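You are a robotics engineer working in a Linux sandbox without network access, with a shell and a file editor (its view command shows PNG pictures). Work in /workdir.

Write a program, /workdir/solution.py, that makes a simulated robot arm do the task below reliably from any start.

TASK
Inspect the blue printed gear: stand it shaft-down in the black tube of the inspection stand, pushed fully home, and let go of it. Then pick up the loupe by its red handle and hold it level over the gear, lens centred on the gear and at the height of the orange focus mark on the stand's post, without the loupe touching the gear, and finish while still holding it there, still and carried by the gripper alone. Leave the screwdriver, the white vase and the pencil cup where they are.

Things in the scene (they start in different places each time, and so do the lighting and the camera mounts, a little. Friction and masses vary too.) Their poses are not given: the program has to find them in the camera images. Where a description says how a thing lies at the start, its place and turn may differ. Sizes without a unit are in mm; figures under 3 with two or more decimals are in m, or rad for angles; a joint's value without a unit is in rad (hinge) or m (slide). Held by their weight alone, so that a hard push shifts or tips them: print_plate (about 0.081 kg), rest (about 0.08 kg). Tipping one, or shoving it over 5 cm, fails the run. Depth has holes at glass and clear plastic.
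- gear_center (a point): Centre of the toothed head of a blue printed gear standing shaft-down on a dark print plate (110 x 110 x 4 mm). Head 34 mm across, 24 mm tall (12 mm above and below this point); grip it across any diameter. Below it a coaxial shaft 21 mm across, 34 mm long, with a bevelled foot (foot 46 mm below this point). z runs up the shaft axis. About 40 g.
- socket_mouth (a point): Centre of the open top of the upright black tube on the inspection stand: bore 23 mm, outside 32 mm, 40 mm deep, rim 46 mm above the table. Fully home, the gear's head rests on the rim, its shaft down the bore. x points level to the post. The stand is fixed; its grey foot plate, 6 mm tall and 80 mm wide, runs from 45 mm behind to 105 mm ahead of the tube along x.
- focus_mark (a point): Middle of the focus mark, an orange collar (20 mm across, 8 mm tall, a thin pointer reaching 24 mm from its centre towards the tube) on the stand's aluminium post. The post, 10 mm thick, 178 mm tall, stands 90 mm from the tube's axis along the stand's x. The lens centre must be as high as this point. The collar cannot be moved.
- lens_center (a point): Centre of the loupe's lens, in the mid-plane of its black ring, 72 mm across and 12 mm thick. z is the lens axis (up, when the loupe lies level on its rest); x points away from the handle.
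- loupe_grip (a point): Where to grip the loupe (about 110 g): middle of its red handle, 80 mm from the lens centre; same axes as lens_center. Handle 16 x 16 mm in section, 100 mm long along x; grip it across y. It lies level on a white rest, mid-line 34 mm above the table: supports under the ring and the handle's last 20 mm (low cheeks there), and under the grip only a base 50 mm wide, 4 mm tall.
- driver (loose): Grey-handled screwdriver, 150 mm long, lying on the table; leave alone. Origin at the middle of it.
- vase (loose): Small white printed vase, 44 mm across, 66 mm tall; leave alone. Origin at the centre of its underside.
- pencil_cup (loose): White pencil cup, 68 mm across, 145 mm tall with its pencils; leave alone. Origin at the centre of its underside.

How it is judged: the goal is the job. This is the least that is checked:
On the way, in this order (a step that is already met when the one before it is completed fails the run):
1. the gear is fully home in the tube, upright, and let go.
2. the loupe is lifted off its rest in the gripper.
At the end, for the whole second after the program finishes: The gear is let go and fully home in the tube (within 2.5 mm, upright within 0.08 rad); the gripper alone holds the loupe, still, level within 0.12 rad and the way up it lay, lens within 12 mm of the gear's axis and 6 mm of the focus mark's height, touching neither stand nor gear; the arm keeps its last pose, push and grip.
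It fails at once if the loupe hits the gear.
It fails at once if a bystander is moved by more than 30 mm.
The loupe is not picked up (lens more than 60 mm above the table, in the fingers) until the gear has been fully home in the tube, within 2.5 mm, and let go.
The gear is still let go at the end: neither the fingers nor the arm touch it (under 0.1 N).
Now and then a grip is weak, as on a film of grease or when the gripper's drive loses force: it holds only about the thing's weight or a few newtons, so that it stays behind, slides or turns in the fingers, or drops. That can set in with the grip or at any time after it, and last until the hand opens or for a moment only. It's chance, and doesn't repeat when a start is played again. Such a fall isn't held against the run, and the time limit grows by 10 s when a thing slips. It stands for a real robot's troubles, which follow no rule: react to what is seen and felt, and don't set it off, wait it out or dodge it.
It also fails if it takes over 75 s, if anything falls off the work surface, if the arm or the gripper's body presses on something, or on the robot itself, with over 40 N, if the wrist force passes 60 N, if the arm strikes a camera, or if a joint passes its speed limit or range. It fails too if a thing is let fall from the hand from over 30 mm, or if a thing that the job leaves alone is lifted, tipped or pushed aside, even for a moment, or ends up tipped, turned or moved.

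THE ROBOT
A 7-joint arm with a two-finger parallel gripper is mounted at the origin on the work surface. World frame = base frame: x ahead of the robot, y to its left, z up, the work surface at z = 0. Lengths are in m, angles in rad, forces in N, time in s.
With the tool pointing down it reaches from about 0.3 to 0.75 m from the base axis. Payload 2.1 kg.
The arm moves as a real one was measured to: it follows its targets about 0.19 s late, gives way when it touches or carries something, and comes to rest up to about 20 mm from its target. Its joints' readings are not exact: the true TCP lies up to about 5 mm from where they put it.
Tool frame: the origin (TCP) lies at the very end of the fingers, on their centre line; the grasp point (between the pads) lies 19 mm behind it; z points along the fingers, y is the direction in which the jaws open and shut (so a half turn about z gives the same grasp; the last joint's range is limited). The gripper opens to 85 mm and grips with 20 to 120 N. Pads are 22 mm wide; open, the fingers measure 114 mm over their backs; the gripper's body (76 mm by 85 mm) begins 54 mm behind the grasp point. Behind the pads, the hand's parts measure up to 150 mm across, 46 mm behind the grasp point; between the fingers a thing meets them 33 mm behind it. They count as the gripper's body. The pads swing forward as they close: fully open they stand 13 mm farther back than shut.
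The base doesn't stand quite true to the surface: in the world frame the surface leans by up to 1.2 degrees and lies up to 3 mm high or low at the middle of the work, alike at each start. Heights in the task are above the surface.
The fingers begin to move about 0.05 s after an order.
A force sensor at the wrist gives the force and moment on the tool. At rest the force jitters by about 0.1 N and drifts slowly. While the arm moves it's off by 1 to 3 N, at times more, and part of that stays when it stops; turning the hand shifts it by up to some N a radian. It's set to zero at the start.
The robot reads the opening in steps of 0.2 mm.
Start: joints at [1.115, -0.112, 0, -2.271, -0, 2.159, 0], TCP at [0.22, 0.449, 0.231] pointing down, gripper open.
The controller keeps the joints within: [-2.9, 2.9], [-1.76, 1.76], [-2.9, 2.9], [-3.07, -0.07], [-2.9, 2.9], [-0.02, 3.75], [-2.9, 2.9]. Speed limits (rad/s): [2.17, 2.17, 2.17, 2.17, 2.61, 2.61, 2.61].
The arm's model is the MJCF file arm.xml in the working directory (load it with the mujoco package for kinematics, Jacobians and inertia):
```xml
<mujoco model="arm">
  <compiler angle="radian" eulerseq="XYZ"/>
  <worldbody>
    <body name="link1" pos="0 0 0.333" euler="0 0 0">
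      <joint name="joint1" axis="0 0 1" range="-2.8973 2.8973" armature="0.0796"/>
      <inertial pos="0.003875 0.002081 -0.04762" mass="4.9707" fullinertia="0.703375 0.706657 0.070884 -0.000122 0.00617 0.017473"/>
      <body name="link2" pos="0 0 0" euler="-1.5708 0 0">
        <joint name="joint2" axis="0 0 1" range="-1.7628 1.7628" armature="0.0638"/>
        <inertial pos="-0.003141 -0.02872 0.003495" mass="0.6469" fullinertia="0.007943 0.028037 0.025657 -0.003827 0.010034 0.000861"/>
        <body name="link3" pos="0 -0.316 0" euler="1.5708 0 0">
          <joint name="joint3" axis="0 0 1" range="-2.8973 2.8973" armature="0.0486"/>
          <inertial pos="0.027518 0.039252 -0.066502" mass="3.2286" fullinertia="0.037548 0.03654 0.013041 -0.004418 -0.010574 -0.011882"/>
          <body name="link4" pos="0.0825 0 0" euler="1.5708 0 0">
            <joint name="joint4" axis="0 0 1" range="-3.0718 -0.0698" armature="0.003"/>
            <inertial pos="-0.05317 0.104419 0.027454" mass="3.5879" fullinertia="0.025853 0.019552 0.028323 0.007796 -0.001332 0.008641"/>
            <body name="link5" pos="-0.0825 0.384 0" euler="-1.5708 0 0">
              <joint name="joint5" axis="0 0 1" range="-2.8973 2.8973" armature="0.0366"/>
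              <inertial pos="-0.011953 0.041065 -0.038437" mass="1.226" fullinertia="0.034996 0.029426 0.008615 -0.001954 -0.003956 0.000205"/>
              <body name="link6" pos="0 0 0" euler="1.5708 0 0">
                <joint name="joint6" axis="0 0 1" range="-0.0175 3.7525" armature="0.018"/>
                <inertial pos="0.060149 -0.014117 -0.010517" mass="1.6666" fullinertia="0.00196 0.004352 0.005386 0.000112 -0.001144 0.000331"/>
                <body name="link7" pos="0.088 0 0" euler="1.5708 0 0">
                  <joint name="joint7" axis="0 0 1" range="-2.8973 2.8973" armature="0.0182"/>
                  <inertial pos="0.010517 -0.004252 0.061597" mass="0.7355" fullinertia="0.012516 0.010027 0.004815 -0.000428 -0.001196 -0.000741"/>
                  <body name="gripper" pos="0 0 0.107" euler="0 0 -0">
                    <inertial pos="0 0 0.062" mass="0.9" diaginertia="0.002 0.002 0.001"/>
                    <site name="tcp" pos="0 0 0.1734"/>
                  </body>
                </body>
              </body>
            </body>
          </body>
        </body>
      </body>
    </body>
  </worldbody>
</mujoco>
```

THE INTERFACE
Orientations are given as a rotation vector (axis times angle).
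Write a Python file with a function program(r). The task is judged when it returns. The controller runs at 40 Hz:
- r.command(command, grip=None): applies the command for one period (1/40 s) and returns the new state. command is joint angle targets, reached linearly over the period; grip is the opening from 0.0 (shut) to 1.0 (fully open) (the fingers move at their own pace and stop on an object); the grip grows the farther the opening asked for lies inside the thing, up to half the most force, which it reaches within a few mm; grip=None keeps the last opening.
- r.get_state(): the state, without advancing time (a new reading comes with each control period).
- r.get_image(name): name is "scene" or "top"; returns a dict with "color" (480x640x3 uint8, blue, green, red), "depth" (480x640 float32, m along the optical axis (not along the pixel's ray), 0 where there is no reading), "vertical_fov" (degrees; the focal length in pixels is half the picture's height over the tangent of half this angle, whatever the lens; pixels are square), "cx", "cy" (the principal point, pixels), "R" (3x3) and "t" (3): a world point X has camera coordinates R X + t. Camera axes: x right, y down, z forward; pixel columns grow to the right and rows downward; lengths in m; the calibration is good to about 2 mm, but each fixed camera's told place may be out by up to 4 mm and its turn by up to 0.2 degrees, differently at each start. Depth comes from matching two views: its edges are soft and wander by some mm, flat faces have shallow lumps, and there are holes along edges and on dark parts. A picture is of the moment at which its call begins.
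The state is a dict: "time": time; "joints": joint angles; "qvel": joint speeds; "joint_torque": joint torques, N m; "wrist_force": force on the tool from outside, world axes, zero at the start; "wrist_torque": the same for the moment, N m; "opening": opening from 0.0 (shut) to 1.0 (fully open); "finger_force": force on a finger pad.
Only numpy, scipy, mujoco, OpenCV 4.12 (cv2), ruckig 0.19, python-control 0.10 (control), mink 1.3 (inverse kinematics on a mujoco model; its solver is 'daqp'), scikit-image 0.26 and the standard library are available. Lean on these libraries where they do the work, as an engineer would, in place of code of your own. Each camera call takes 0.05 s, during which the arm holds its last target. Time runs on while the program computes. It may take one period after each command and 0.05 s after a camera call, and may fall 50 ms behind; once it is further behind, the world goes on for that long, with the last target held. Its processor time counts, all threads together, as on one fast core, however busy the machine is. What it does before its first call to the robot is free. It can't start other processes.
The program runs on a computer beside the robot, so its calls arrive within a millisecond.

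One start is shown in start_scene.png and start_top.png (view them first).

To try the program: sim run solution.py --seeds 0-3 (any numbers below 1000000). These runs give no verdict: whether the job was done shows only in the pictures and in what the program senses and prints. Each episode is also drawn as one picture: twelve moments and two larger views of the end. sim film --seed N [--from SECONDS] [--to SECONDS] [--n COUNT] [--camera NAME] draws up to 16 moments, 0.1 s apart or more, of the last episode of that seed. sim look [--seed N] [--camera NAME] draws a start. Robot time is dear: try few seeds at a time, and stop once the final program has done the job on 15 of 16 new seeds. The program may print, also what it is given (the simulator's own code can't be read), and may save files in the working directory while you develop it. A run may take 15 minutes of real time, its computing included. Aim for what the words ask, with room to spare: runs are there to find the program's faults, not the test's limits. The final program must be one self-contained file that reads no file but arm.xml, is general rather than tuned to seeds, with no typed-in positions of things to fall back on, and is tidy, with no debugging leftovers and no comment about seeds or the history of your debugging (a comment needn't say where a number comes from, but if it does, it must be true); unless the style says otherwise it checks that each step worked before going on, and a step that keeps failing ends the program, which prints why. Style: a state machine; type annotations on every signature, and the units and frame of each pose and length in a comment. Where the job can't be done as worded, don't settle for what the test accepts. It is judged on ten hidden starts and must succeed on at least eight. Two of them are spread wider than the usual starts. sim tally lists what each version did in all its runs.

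View /workdir/start_scene.png

View /workdir/start_top.png

```bash
cd /workdir; ls -la; sim --help; sim run --help; sim look --help; sim film --help; nproc; python3 -V
```

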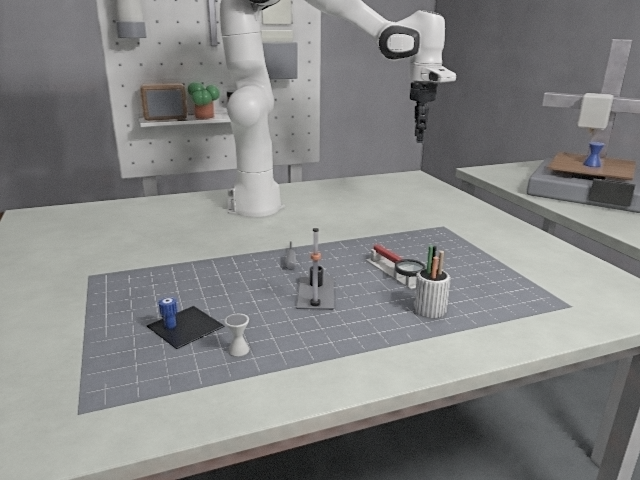

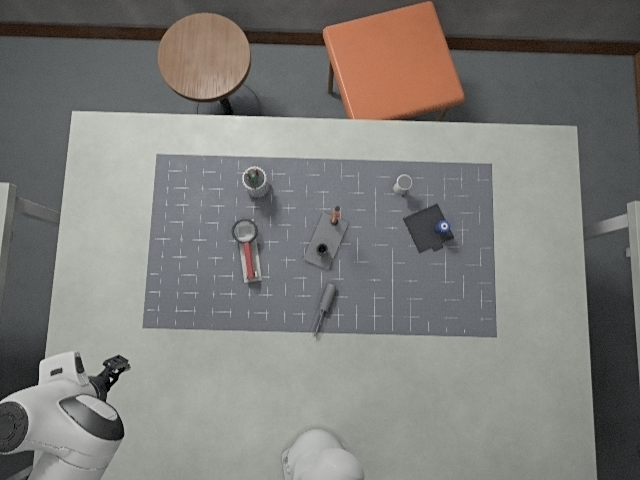

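```text
total 788
drwxr-xr-x  3 agent agent   4096 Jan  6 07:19 .
drwxr-xr-x 23 root  root    4096 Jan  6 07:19 ..
-rw-r--r--  1 agent agent   2535 Jan  1  1970 arm.xml
drwxr-xr-x  2 agent agent   4096 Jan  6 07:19 pics
-rw-r--r--  1 agent agent 400867 Jan  1  1970 start_scene.png
-rw-r--r--  1 agent agent 385937 Jan  1  1970 start_top.png
usage: sim [-h] {run,look,film,tally} ...

positional arguments:
  {run,look,film,tally}

options:
  -h, --help            show this help message and exit
usage: sim run [-h] [--seeds SEEDS] [--film] program

positional arguments:
  program

options:
  -h, --help     show this help message and exit
  --seeds SEEDS
  --film
usage: sim look [-h] [--seed SEED] [--camera CAMERA]

options:
  -h, --help       show this help message and exit
  --seed SEED
  --camera CAMERA
usage: sim film [-h] [--seed SEED] [--from START] [--to STOP] [--n N]
                [--camera CAMERA]

options:
  -h, --help       show this help message and exit
  --seed SEED
  --from START
  --to STOP
  --n N
  --camera CAMERA
4
Python 3.13.15
```

```bash
cd /workdir; mkdir -p data; cat > cap.py <<'E'
import numpy as np, pickle, os, time
def program(r):
    out={'state':r.get_state()}
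    for n in ('top','scene'):
        out[n]=[r.get_image(n) for _ in range(4)]
    k=len(os.listdir('data'))
    pickle.dump(out,open(f'data/cap_{time.time():.3f}.pkl','wb'))
    print(r.get_state())
    for n in ('top','scene'):
        im=out[n][0]; print(n,{k:v for k,v in im.items() if k not in('color','depth')}, -np.array(im['R']).T@np.array(im['t']))
E
sim run cap.py --seeds 0-7; ls data pics
```

```text
seed 0: ran (1.7 s)
  peaks (forces smoothed over 0.04 s; joint_speed as a share of its limit): {'wrist_N': 0.04, 'joint_speed': 0.0}
  printed:
    {'time': 0.4, 'joints': array([ 1.11496130e+00, -1.07221255e-01,  3.03986637e-05, -2.27017310e+00,
            2.55443050e-05,  2.15933417e+00,  7.46458259e-06]), 'qvel': array([-0.0019149 , -0.00102029,  0.00157116, -0.00028462,  0.0019946 ,
            0.00019253, -0.00153465]), 'joint_torque': array([-2.60339986e-01, -2.67063096e+01, -4.01673047e-01,  2.27421378e+01,
            5.70424193e-01,  2.52503410e+00,  1.82991936e-02]), 'wrist_force': array([0.00882105, 0.03002197, 0.10783197]), 'wrist_torque': array([-0.00235883, -0.01912248,  0.01439819]), 'finger_force': 0.0, 'opening': 1.0007728337236534}
    top {'vertical_fov': 57.20750566184888, 'cx': 320.5696741267338, 'cy': 246.00142880912156, 'R': array([[-5.89099312e-03, -9.99982647e-01, -4.84759506e-05],
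           [-9.91104410e-01,  5.84513597e-03, -1.32958202e-01],
           [ 1.32956178e-01, -7.35211124e-04, -9.91121645e-01]]), 't': array([0.00672197, 0.57101779, 1.17769941])} [0.40939544 0.00425004 1.2431652 ]
    scene {'vertical_fov': 49.59832915627868, 'cx': 319.1750617524511, 'cy': 241.64102895220213, 'R': array([[ 0.37295939,  0.92784485,  0.00228432],
           [ 0.37422168, -0.14816956, -0.91542554],
           [-0.84903441,  0.3422714 , -0.40248089]]), 't': array([-0.2228891 , -0.10598861,  1.65925457])} [ 1.53155604 -0.37681316  0.57130272]
seed 1: ran (1.7 s)
  peaks (forces smoothed over 0.04 s; joint_speed as a share of its limit): {'wrist_N': 0.04, 'joint_speed': 0.0}
  printed:
    {'time': 0.4, 'joints': array([ 1.11494433e+00, -1.07280225e-01, -4.27237962e-05, -2.27015198e+00,
           -2.33780228e-05,  2.15923967e+00, -5.70376550e-06]), 'qvel': array([-0.00015649, -0.00112895, -0.00117287,  0.00097626,  0.00196806,
            0.00084772,  0.00163671]), 'joint_torque': array([ -0.28980444, -26.7081616 ,  -0.42186075,  22.7658538 ,
             0.60661757,   2.57597771,   0.02701605]), 'wrist_force': array([0.07855982, 0.01922414, 0.04141216]), 'wrist_torque': array([-0.0058614 ,  0.00045707,  0.01901456]), 'finger_force': 0.0, 'opening': 1.0007728337236534}
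    top {'vertical_fov': 57.20750566184888, 'cx': 320.5696741267338, 'cy': 246.00142880912156, 'R': array([[-0.02007141, -0.99978878, -0.00441924],
           [-0.9897194 ,  0.02049492, -0.14154667],
           [ 0.14160735,  0.00153276, -0.98992172]]), 't': array([0.02753107, 0.56944903, 1.19732859])} [0.39459682 0.01401922 1.26598686]
    scene {'vertical_fov': 49.59832915627868, 'cx': 319.1750617524511, 'cy': 241.64102895220213, 'R': array([[ 0.39496759,  0.9186743 ,  0.00617615],
           [ 0.34663353, -0.14279631, -0.92706764],
           [-0.85079128,  0.36830253, -0.37484323]]), 't': array([-0.24252502, -0.09258836,  1.65166846])} [ 1.53310887 -0.39873344  0.53477893]
seed 2: ran (1.7 s)
  peaks (forces smoothed over 0.04 s; joint_speed as a share of its limit): {'wrist_N': 0.04, 'joint_speed': 0.0}
  printed:
    {'time': 0.4, 'joints': array([ 1.11502734e+00, -1.07255759e-01, -3.93829350e-06, -2.27017106e+00,
            4.78548006e-05,  2.15928983e+00,  1.85674312e-05]), 'qvel': array([-0.00180025,  0.00032459,  0.00111744,  0.00048034, -0.00154172,
           -0.00033378,  0.00159744]), 'joint_torque': array([-2.76029477e-01, -2.66586758e+01, -3.73069457e-01,  2.27369794e+01,
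            5.99316772e-01,  2.56794017e+00, -1.99965544e-02]), 'wrist_force': array([ 0.07426671, -0.05971981,  0.0874332 ]), 'wrist_torque': array([-0.01070451, -0.00591816, -0.006346  ]), 'finger_force': 0.0, 'opening': 1.0007728337236534}
    top {'vertical_fov': 57.20750566184888, 'cx': 320.5696741267338, 'cy': 246.00142880912156, 'R': array([[ 0.01506949, -0.99956788,  0.0252383 ],
           [-0.99055646, -0.01836424, -0.13586997],
           [ 0.13627473, -0.02295247, -0.99040516]]), 't': array([-0.00620935,  0.57349146,  1.20246063])} [0.40430424 0.03192451 1.26900019]
    scene {'vertical_fov': 49.59832915627868, 'cx': 319.1750617524511, 'cy': 241.64102895220213, 'R': array([[ 0.36484958,  0.93073492, -0.02484548],
           [ 0.36159584, -0.16623554, -0.91739533],
           [-0.85798207,  0.32572728, -0.39720084]]), 't': array([-0.20567647, -0.11015606,  1.67428361])} [ 1.55137827 -0.37224142  0.55886007]
seed 3: ran (1.7 s)
  peaks (forces smoothed over 0.04 s; joint_speed as a share of its limit): {'wrist_N': 0.04, 'joint_speed': 0.0}
  printed:
    {'time': 0.4, 'joints': array([ 1.11500017e+00, -1.07292022e-01,  4.25416117e-05, -2.27020842e+00,
           -1.67659712e-05,  2.15933281e+00, -1.22400109e-05]), 'qvel': array([ 0.00139831, -0.00322416, -0.00229069, -0.00191321,  0.0016588 ,
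            0.00106185,  0.00074726]), 'joint_torque': array([-2.65007965e-01, -2.67240889e+01, -4.04393884e-01,  2.27697278e+01,
            5.94456123e-01,  2.54500279e+00, -2.53541282e-02]), 'wrist_force': array([-0.04430161, -0.06087315,  0.08025329]), 'wrist_torque': array([0.0066771 , 0.00194771, 0.00394127]), 'finger_force': 0.0, 'opening': 1.0007728337236534}
    top {'vertical_fov': 57.20750566184888, 'cx': 320.5696741267338, 'cy': 246.00142880912156, 'R': array([[ 0.02310292, -0.99967327, -0.01093689],
           [-0.99399688, -0.02179876, -0.10721485],
           [ 0.10694141,  0.01334821, -0.99417572]]), 't': array([0.01923849, 0.55157969, 1.21790541])} [0.4175795  0.0149991  1.27015993]
    scene {'vertical_fov': 49.59832915627868, 'cx': 319.1750617524511, 'cy': 241.64102895220213, 'R': array([[ 0.37221989,  0.92811108, -0.00788567],
           [ 0.36729199, -0.1550948 , -0.91708353],
           [-0.85237841,  0.33846039, -0.39861713]]), 't': array([-0.21227773, -0.11594671,  1.67573763])} [ 1.54996286 -0.38813623  0.55997096]
seed 4: ran (1.7 s)
  peaks (forces smoothed over 0.04 s; joint_speed as a share of its limit): {'wrist_N': 0.04, 'joint_speed': 0.0}
  printed:
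    {'time': 0.4, 'joints': array([ 1.11504617e+00, -1.07242369e-01,  4.97987104e-05, -2.27020586e+00,
            2.23660265e-06,  2.15930062e+00, -2.14715946e-05]), 'qvel': array([ 0.00031938,  0.0001994 ,  0.00059903, -0.00012529,  0.00122479,
           -0.00113104,  0.00113184]), 'joint_torque': array([-2.75296033e-01, -2.66874221e+01, -4.27766850e-01,  2.27640772e+01,
            5.82317433e-01,  2.53048079e+00,  1.17179154e-02]), 'wrist_force': array([ 0.00238045, -0.03630133,  0.10963883]), 'wrist_torque': array([-0.01191047,  0.00099015,  0.00374212]), 'finger_force': 0.0, 'opening': 1.0007728337236534}
    top {'vertical_fov': 57.20750566184888, 'cx': 320.5696741267338, 'cy': 246.00142880912156, 'R': array([[ 0.01307452, -0.99978788, -0.015914  ],
           [-0.98952081, -0.01064819, -0.14399719],
           [ 0.14379719,  0.01762993, -0.98945013]]), 't': array([0.01624344, 0.57406438, 1.19995289])} [3.95286424e-01 1.19765356e-03 1.27021570e+00]
    scene {'vertical_fov': 49.59832915627868, 'cx': 319.1750617524511, 'cy': 241.64102895220213, 'R': array([[ 0.36971592,  0.92907536, -0.01136304],
           [ 0.34842128, -0.14996707, -0.92526347],
           [-0.86134357,  0.33812551, -0.37915484]]), 't': array([-0.22914232, -0.07734006,  1.66723542])} [ 1.54772699 -0.36244281  0.55797669]
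seed 5: ran (1.7 s)
  peaks (forces smoothed over 0.04 s; joint_speed as a share of its limit): {'wrist_N': 0.04, 'joint_speed': 0.0}
  printed:
    {'time': 0.4, 'joints': array([ 1.11493018e+00, -1.07251935e-01, -2.03141941e-05, -2.27019012e+00,
            2.90225390e-05,  2.15932466e+00, -1.20041858e-05]), 'qvel': array([ 1.48676846e-03, -2.79121015e-03,  2.10875311e-04,  1.46498205e-03,
           -1.33087397e-05,  5.75966023e-04, -1.99181223e-03]), 'joint_torque': array([-2.90124200e-01, -2.67359741e+01, -3.79635232e-01,  2.27873269e+01,
            5.80264306e-01,  2.49644181e+00,  4.32793063e-03]), 'wrist_force': array([ 0.03157225, -0.0015815 ,  0.06285267]), 'wrist_torque': array([ 0.00407028, -0.0072543 ,  0.01274822]), 'finger_force': 0.0, 'opening': 1.0007728337236534}
    top {'vertical_fov': 57.20750566184888, 'cx': 320.5696741267338, 'cy': 246.00142880912156, 'R': array([[-0.01460894, -0.99978256,  0.01487974],
           [-0.99165645,  0.01258081, -0.12829344],
           [ 0.12807834, -0.01662982, -0.99162462]]), 't': array([0.01371349, 0.56102207, 1.19551193])} [0.40342231 0.02653355 1.25727046]
    scene {'vertical_fov': 49.59832915627868, 'cx': 319.1750617524511, 'cy': 241.64102895220213, 'R': array([[ 0.37605478,  0.92641933,  0.01816697],
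           [ 0.36478569, -0.12999508, -0.92197217],
           [-0.85177122,  0.35333909, -0.38682979]]), 't': array([-0.2265166 , -0.09694078,  1.66271276])} [ 1.53679613 -0.39025388  0.55792524]
seed 6: ran (1.7 s)
  peaks (forces smoothed over 0.04 s; joint_speed as a share of its limit): {'wrist_N': 0.04, 'joint_speed': 0.0}
  printed:
    {'time': 0.4, 'joints': array([ 1.11498285e+00, -1.07245179e-01, -4.17539118e-05, -2.27021308e+00,
           -2.55677913e-05,  2.15927656e+00,  2.75119030e-07]), 'qvel': array([-0.00108176, -0.00302565,  0.0015227 ,  0.00046398, -0.00128859,
            0.00135206, -0.00051101]), 'joint_torque': array([-2.67568030e-01, -2.67125053e+01, -3.63109507e-01,  2.27824521e+01,
            5.80441257e-01,  2.52775299e+00, -1.12761618e-02]), 'wrist_force': array([0.07460404, 0.03989039, 0.08172043]), 'wrist_torque': array([ 0.00023761,  0.00244653, -0.00686477]), 'finger_force': 0.0, 'opening': 1.0007728337236534}
    top {'vertical_fov': 57.20750566184888, 'cx': 320.5696741267338, 'cy': 246.00142880912156, 'R': array([[ 1.18980521e-02, -9.99929198e-01, -1.89374611e-04],
           [-9.93172603e-01, -1.17956764e-02, -1.16056205e-01],
           [ 1.16045754e-01,  1.56892445e-03, -9.93242630e-01]]), 't': array([-0.0048608 ,  0.57452364,  1.19933195])} [4.31481595e-01 3.47794871e-05 1.25790373e+00]
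    scene {'vertical_fov': 49.59832915627868, 'cx': 319.1750617524511, 'cy': 241.64102895220213, 'R': array([[ 3.85439790e-01,  9.22732552e-01,  8.97874012e-04],
           [ 3.64189542e-01, -1.51233450e-01, -9.18963776e-01],
           [-8.47822001e-01,  3.54532201e-01, -3.94340935e-01]]), 't': array([-0.23667159, -0.09791216,  1.65812235])} [ 1.53267384 -0.38428078  0.56410029]
seed 7: ran (1.7 s)
  peaks (forces smoothed over 0.04 s; joint_speed as a share of its limit): {'wrist_N': 0.04, 'joint_speed': 0.0}
  printed:
    {'time': 0.4, 'joints': array([ 1.11502123e+00, -1.07274022e-01,  4.30961041e-05, -2.27018881e+00,
            2.16704475e-05,  2.15928860e+00, -3.37108584e-05]), 'qvel': array([ 0.00022429,  0.0028847 ,  0.00145434,  0.00097071, -0.00109686,
           -0.00046153,  0.00119609]), 'joint_torque': array([-2.34365821e-01, -2.66933815e+01, -3.96343092e-01,  2.27362663e+01,
            5.45321708e-01,  2.52537237e+00,  1.03765954e-02]), 'wrist_force': array([ 0.0475749 , -0.02545346,  0.00022694]), 'wrist_torque': array([0.00677056, 0.00347629, 0.00775468]), 'finger_force': 0.0, 'opening': 1.0007728337236534}
    top {'vertical_fov': 57.20750566184888, 'cx': 320.5696741267338, 'cy': 246.00142880912156, 'R': array([[ 0.02855383, -0.99948102, -0.01491206],
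           [-0.98923275, -0.02611257, -0.14400244],
           [ 0.14353831,  0.01886332, -0.98946497]]), 't': array([0.01312858, 0.56758735, 1.17999772])} [0.39172624 0.00568425 1.24949615]
    scene {'vertical_fov': 49.59832915627868, 'cx': 319.1750617524511, 'cy': 241.64102895220213, 'R': array([[ 0.39249528,  0.91931731, -0.02833971],
           [ 0.33870315, -0.1731163 , -0.92483021],
           [-0.85511849,  0.35339275, -0.379323  ]]), 't': array([-0.22015849, -0.09188885,  1.64704369])} [ 1.52595172 -0.39556524  0.53354075]
8 run
data:
cap_1799220020.363.pkl
cap_1799220020.369.pkl
cap_1799220020.381.pkl
cap_1799220020.404.pkl
cap_1799220027.214.pkl
cap_1799220027.266.pkl
cap_1799220027.419.pkl
cap_1799220027.446.pkl

pics:
```

```bash
cd /workdir; cat > v.py <<'E'
import numpy as np,pickle,glob,cv2
D=[pickle.load(open(f,'rb')) for f in sorted(glob.glob('data/cap*'))]
def cloud(im):
    f=240/np.tan(np.radians(im['vertical_fov'])/2)
    u,v=np.meshgrid(np.arange(640),np.arange(480))
    d=im['depth']
    P=np.stack([(u-im['cx'])/f*d,(v-im['cy'])/f*d,d],-1)
    return (P-im['t'])@im['R']
if __name__=='__main__':
    T=[cv2.resize(d['top'][0]['color'][130:350,130:510],None,fx=2,fy=2,interpolation=cv2.INTER_CUBIC) for d in D]
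    cv2.imwrite('a.png',np.vstack([np.hstack(T[i:i+2]) for i in range(0,8,2)]))
    T=[cv2.resize(d['scene'][0]['color'][190:410,100:520],None,fx=2,fy=2,interpolation=cv2.INTER_CUBIC) for d in D]
    cv2.imwrite('b.png',np.vstack([np.hstack(T[i:i+2]) for i in range(0,8,2)]))
E
python3 v.py
```

View /workdir/a.png

View /workdir/b.png

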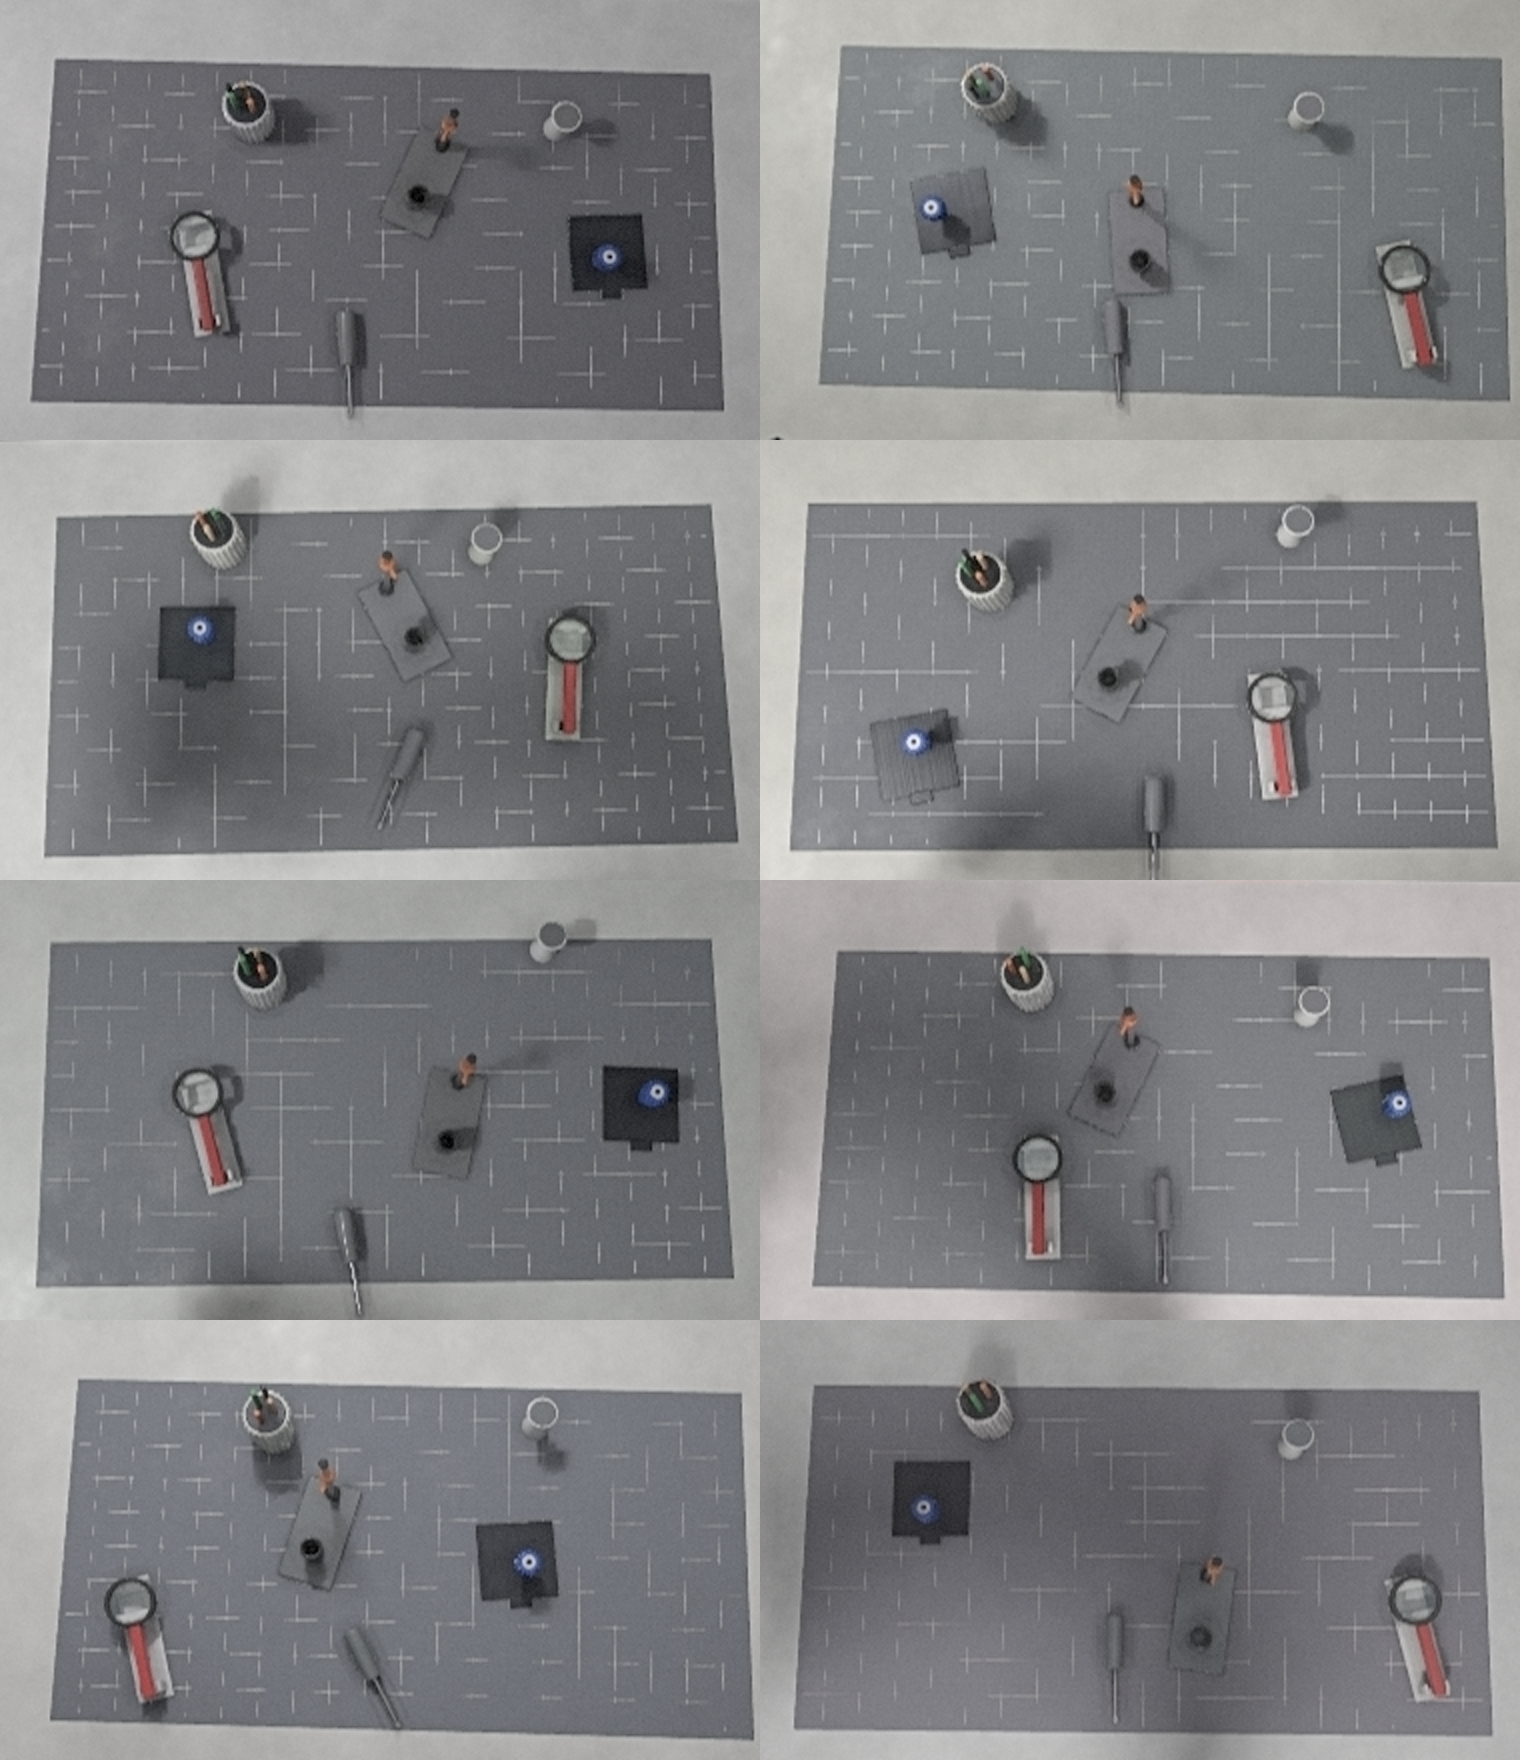

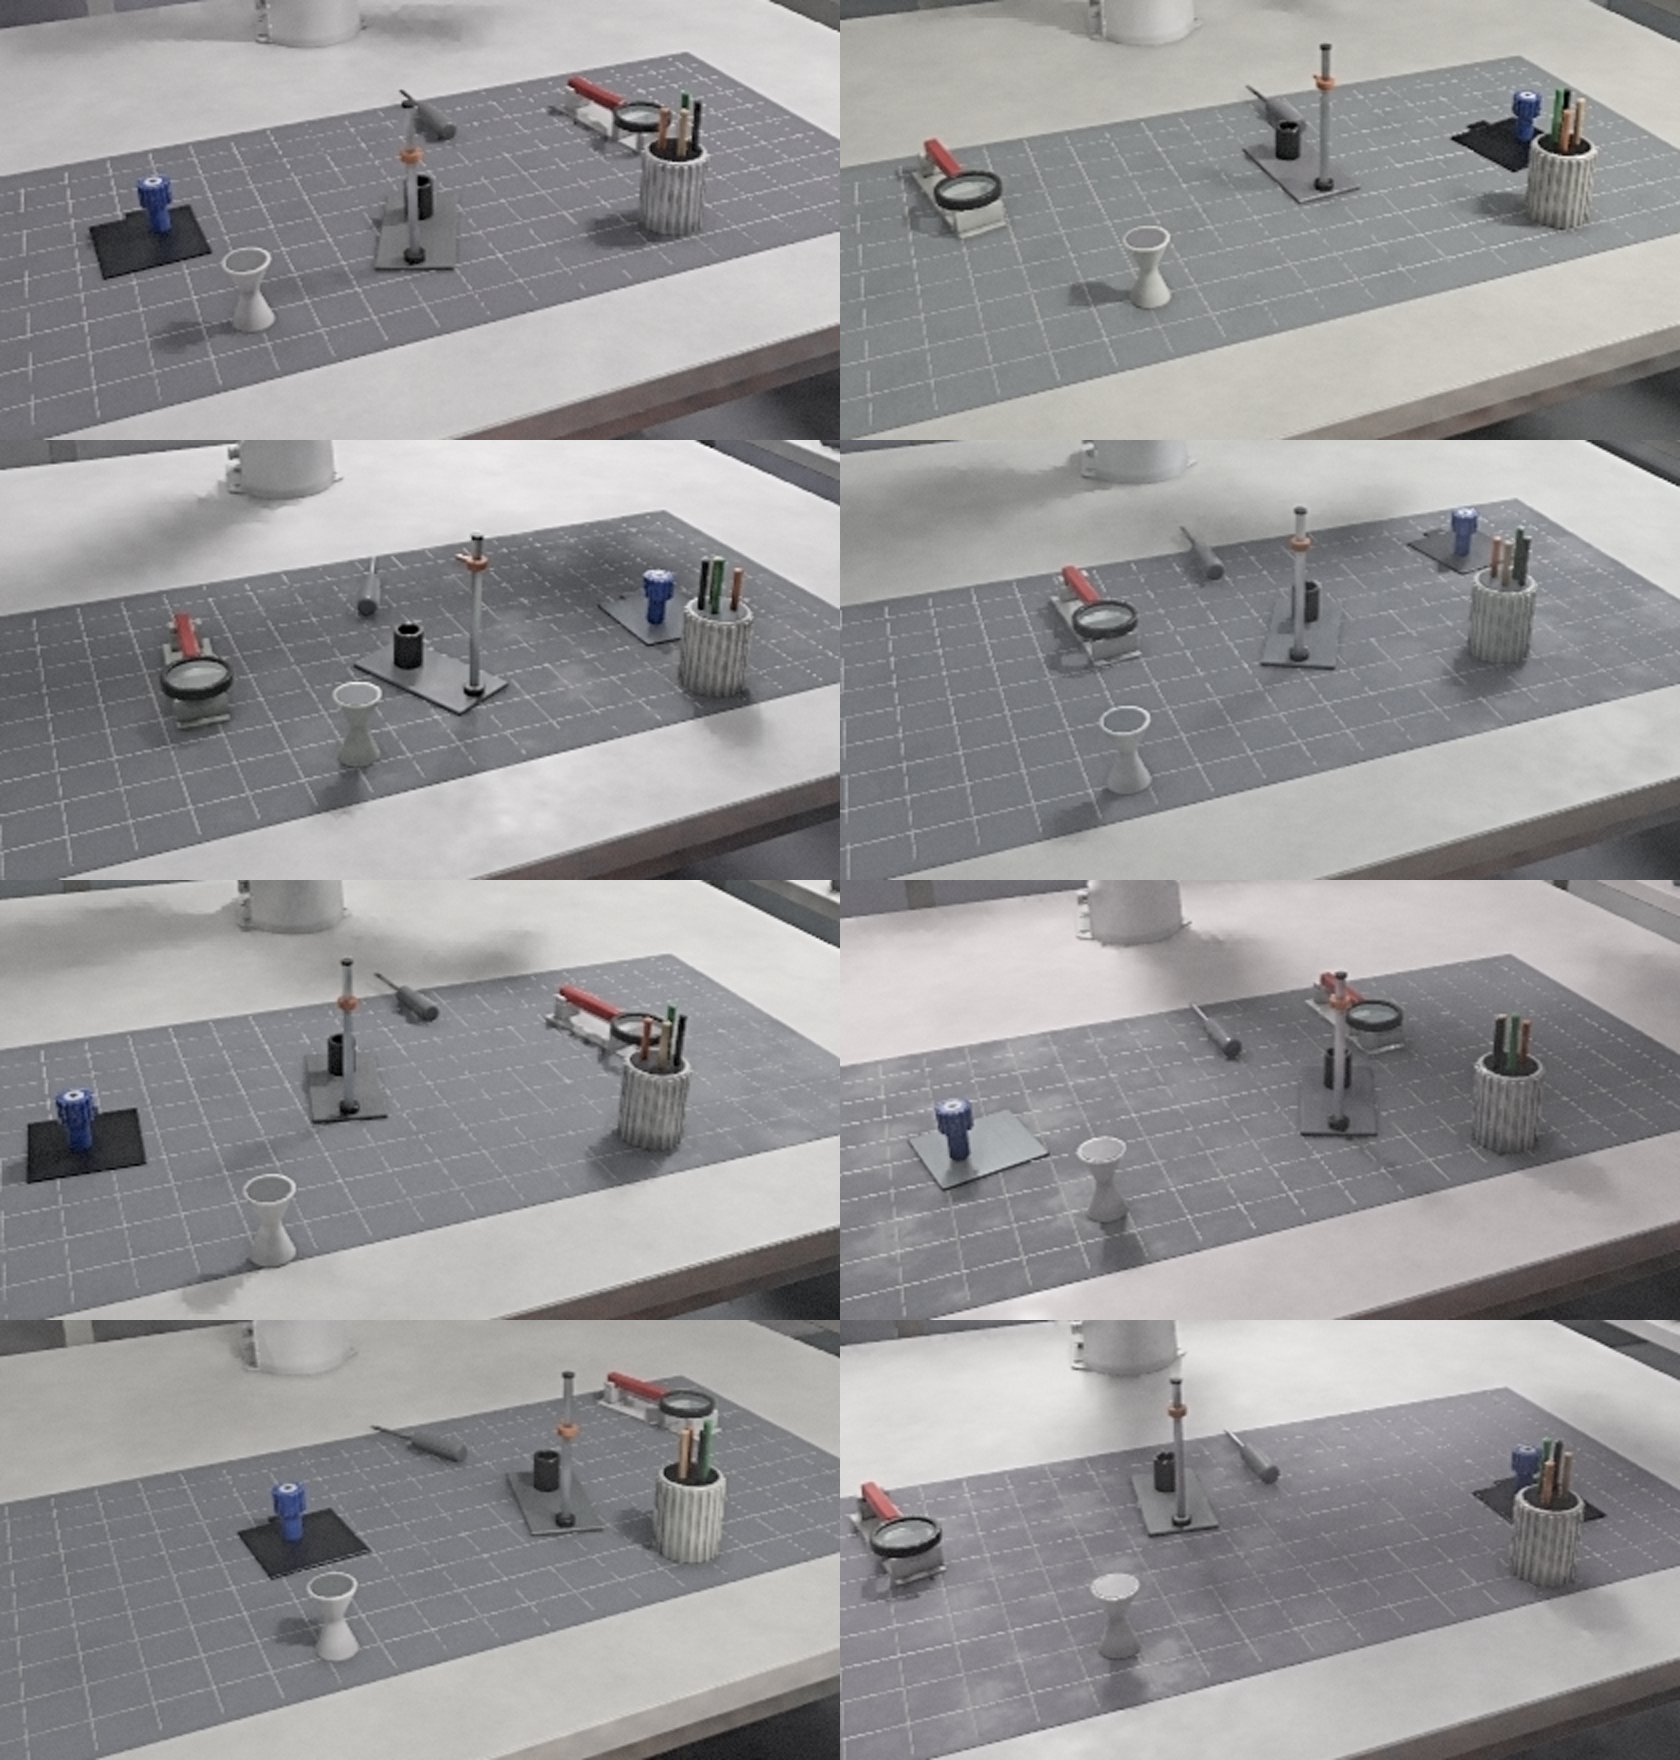

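```bash
cd /workdir; cat > v2.py <<'E'
from v import *
def plane(P,d):
    m=(d>0)&(P[...,0]>.25)&(P[...,0]<.8)&(abs(P[...,1])<.5)&(abs(P[...,2])<.03)
    Q=P[m]; 
    for t in (.02,.008,.004,.004):
        A=np.c_[Q[:,0]-.5,Q[:,1],np.ones(len(Q))]; c=np.linalg.lstsq(A,Q[:,2],rcond=None)[0]
        r=Q[:,2]-A@c; Q=Q[abs(r)<t]
    return c,r.std()
rows=[]
for i,d in enumerate(D):
    row=[]
    for n,sl in (('top',np.s_[130:350,130:510]),('scene',np.s_[190:410,120:500])):
        im=d[n][0];P=cloud(im);c,s=plane(P,im['depth'])
        dd=d[n][1]['depth']-im['depth'];ok=(d[n][1]['depth']>0)&(im['depth']>0)
        print(i,n,np.round(c*1000,1),round(s*1000,2),np.median(abs(dd[ok]))*1000, (d[n][1]['color'].astype(float)-im['color']).std())
        h=P[...,2]-(c[0]*(P[...,0]-.5)+c[1]*P[...,1]+c[2])
        g=cv2.applyColorMap(np.clip((h+.01)/.09*255,0,255).astype(np.uint8),cv2.COLORMAP_TURBO);g[im['depth']==0]=0
        row.append(cv2.resize(g[sl],None,fx=2,fy=2,interpolation=cv2.INTER_NEAREST))
    rows.append(np.hstack(row))
cv2.imwrite('a.png',np.vstack([rows[i] for i in (0,1,3,7)]))
def zoom(im,x,y,w=36,k=7): return cv2.resize(np.mean([j['color'] for j in im],0).astype(np.uint8)[y-w:y+w,x-w:x+w],None,fx=k,fy=k,interpolation=cv2.INTER_NEAREST)
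cv2.imwrite('b.png',np.vstack([np.hstack([zoom(D[0]['top'],340,215),zoom(D[0]['top'],230,265),zoom(D[0]['top'],433,258)]),np.hstack([zoom(D[7]['top'],350,270),zoom(D[7]['top'],460,290),zoom(D[7]['top'],212,222)]),np.hstack([zoom(D[2]['scene'],320,280),zoom(D[2]['scene'],198,305),zoom(D[0]['scene'],178,292)])]))
E
python3 v2.py
```

View /workdir/a.png

View /workdir/b.png

```text
0 top [-5.2  2.2  1.5] 2.09 3.42381 3.0905217611574685
0 scene [-9.9  5.7 -0.7] 1.97 4.5579967 2.6829361576233928
1 top [-9.8 -0.5  5.1] 2.09 3.3442974 2.8612880336866606
1 scene [-6.9  2.  -2.7] 2.02 4.617095 2.619070077111405
2 top [-10.4   5.6   3.6] 2.09 3.4012794 2.8213146994608786
2 scene [-8.8  3.6 -2.8] 1.93 4.466176 2.837223518715217
3 top [-8.6  4.   5.2] 2.07 3.256917 2.7733593113660584
3 scene [-12.9   5.6   7.8] 1.96 4.6184063 2.7361944165177006
4 top [-8.5  1.8  2.9] 2.08 3.3522844 3.238789255037814
4 scene [-13.4   0.7   3.4] 1.91 4.6397448 2.840183125592169
5 top [-11.2   2.1   5.1] 2.09 3.4070015 2.801992532053509
5 scene [-11.8   2.7   4.6] 1.93 4.580915 2.8167169153819307
6 top [-7.7  2.4  4.6] 2.09 3.3222437 2.813330607691645
6 scene [-13.    4.3   4.1] 1.91 4.4194756 2.7298840427934805
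7 top [-8.8 -0.8  4.4] 2.08 3.3310056 2.9231237750521246
7 scene [-10.    1.1   1.2] 1.93 4.6330395 2.7401201109981503
```

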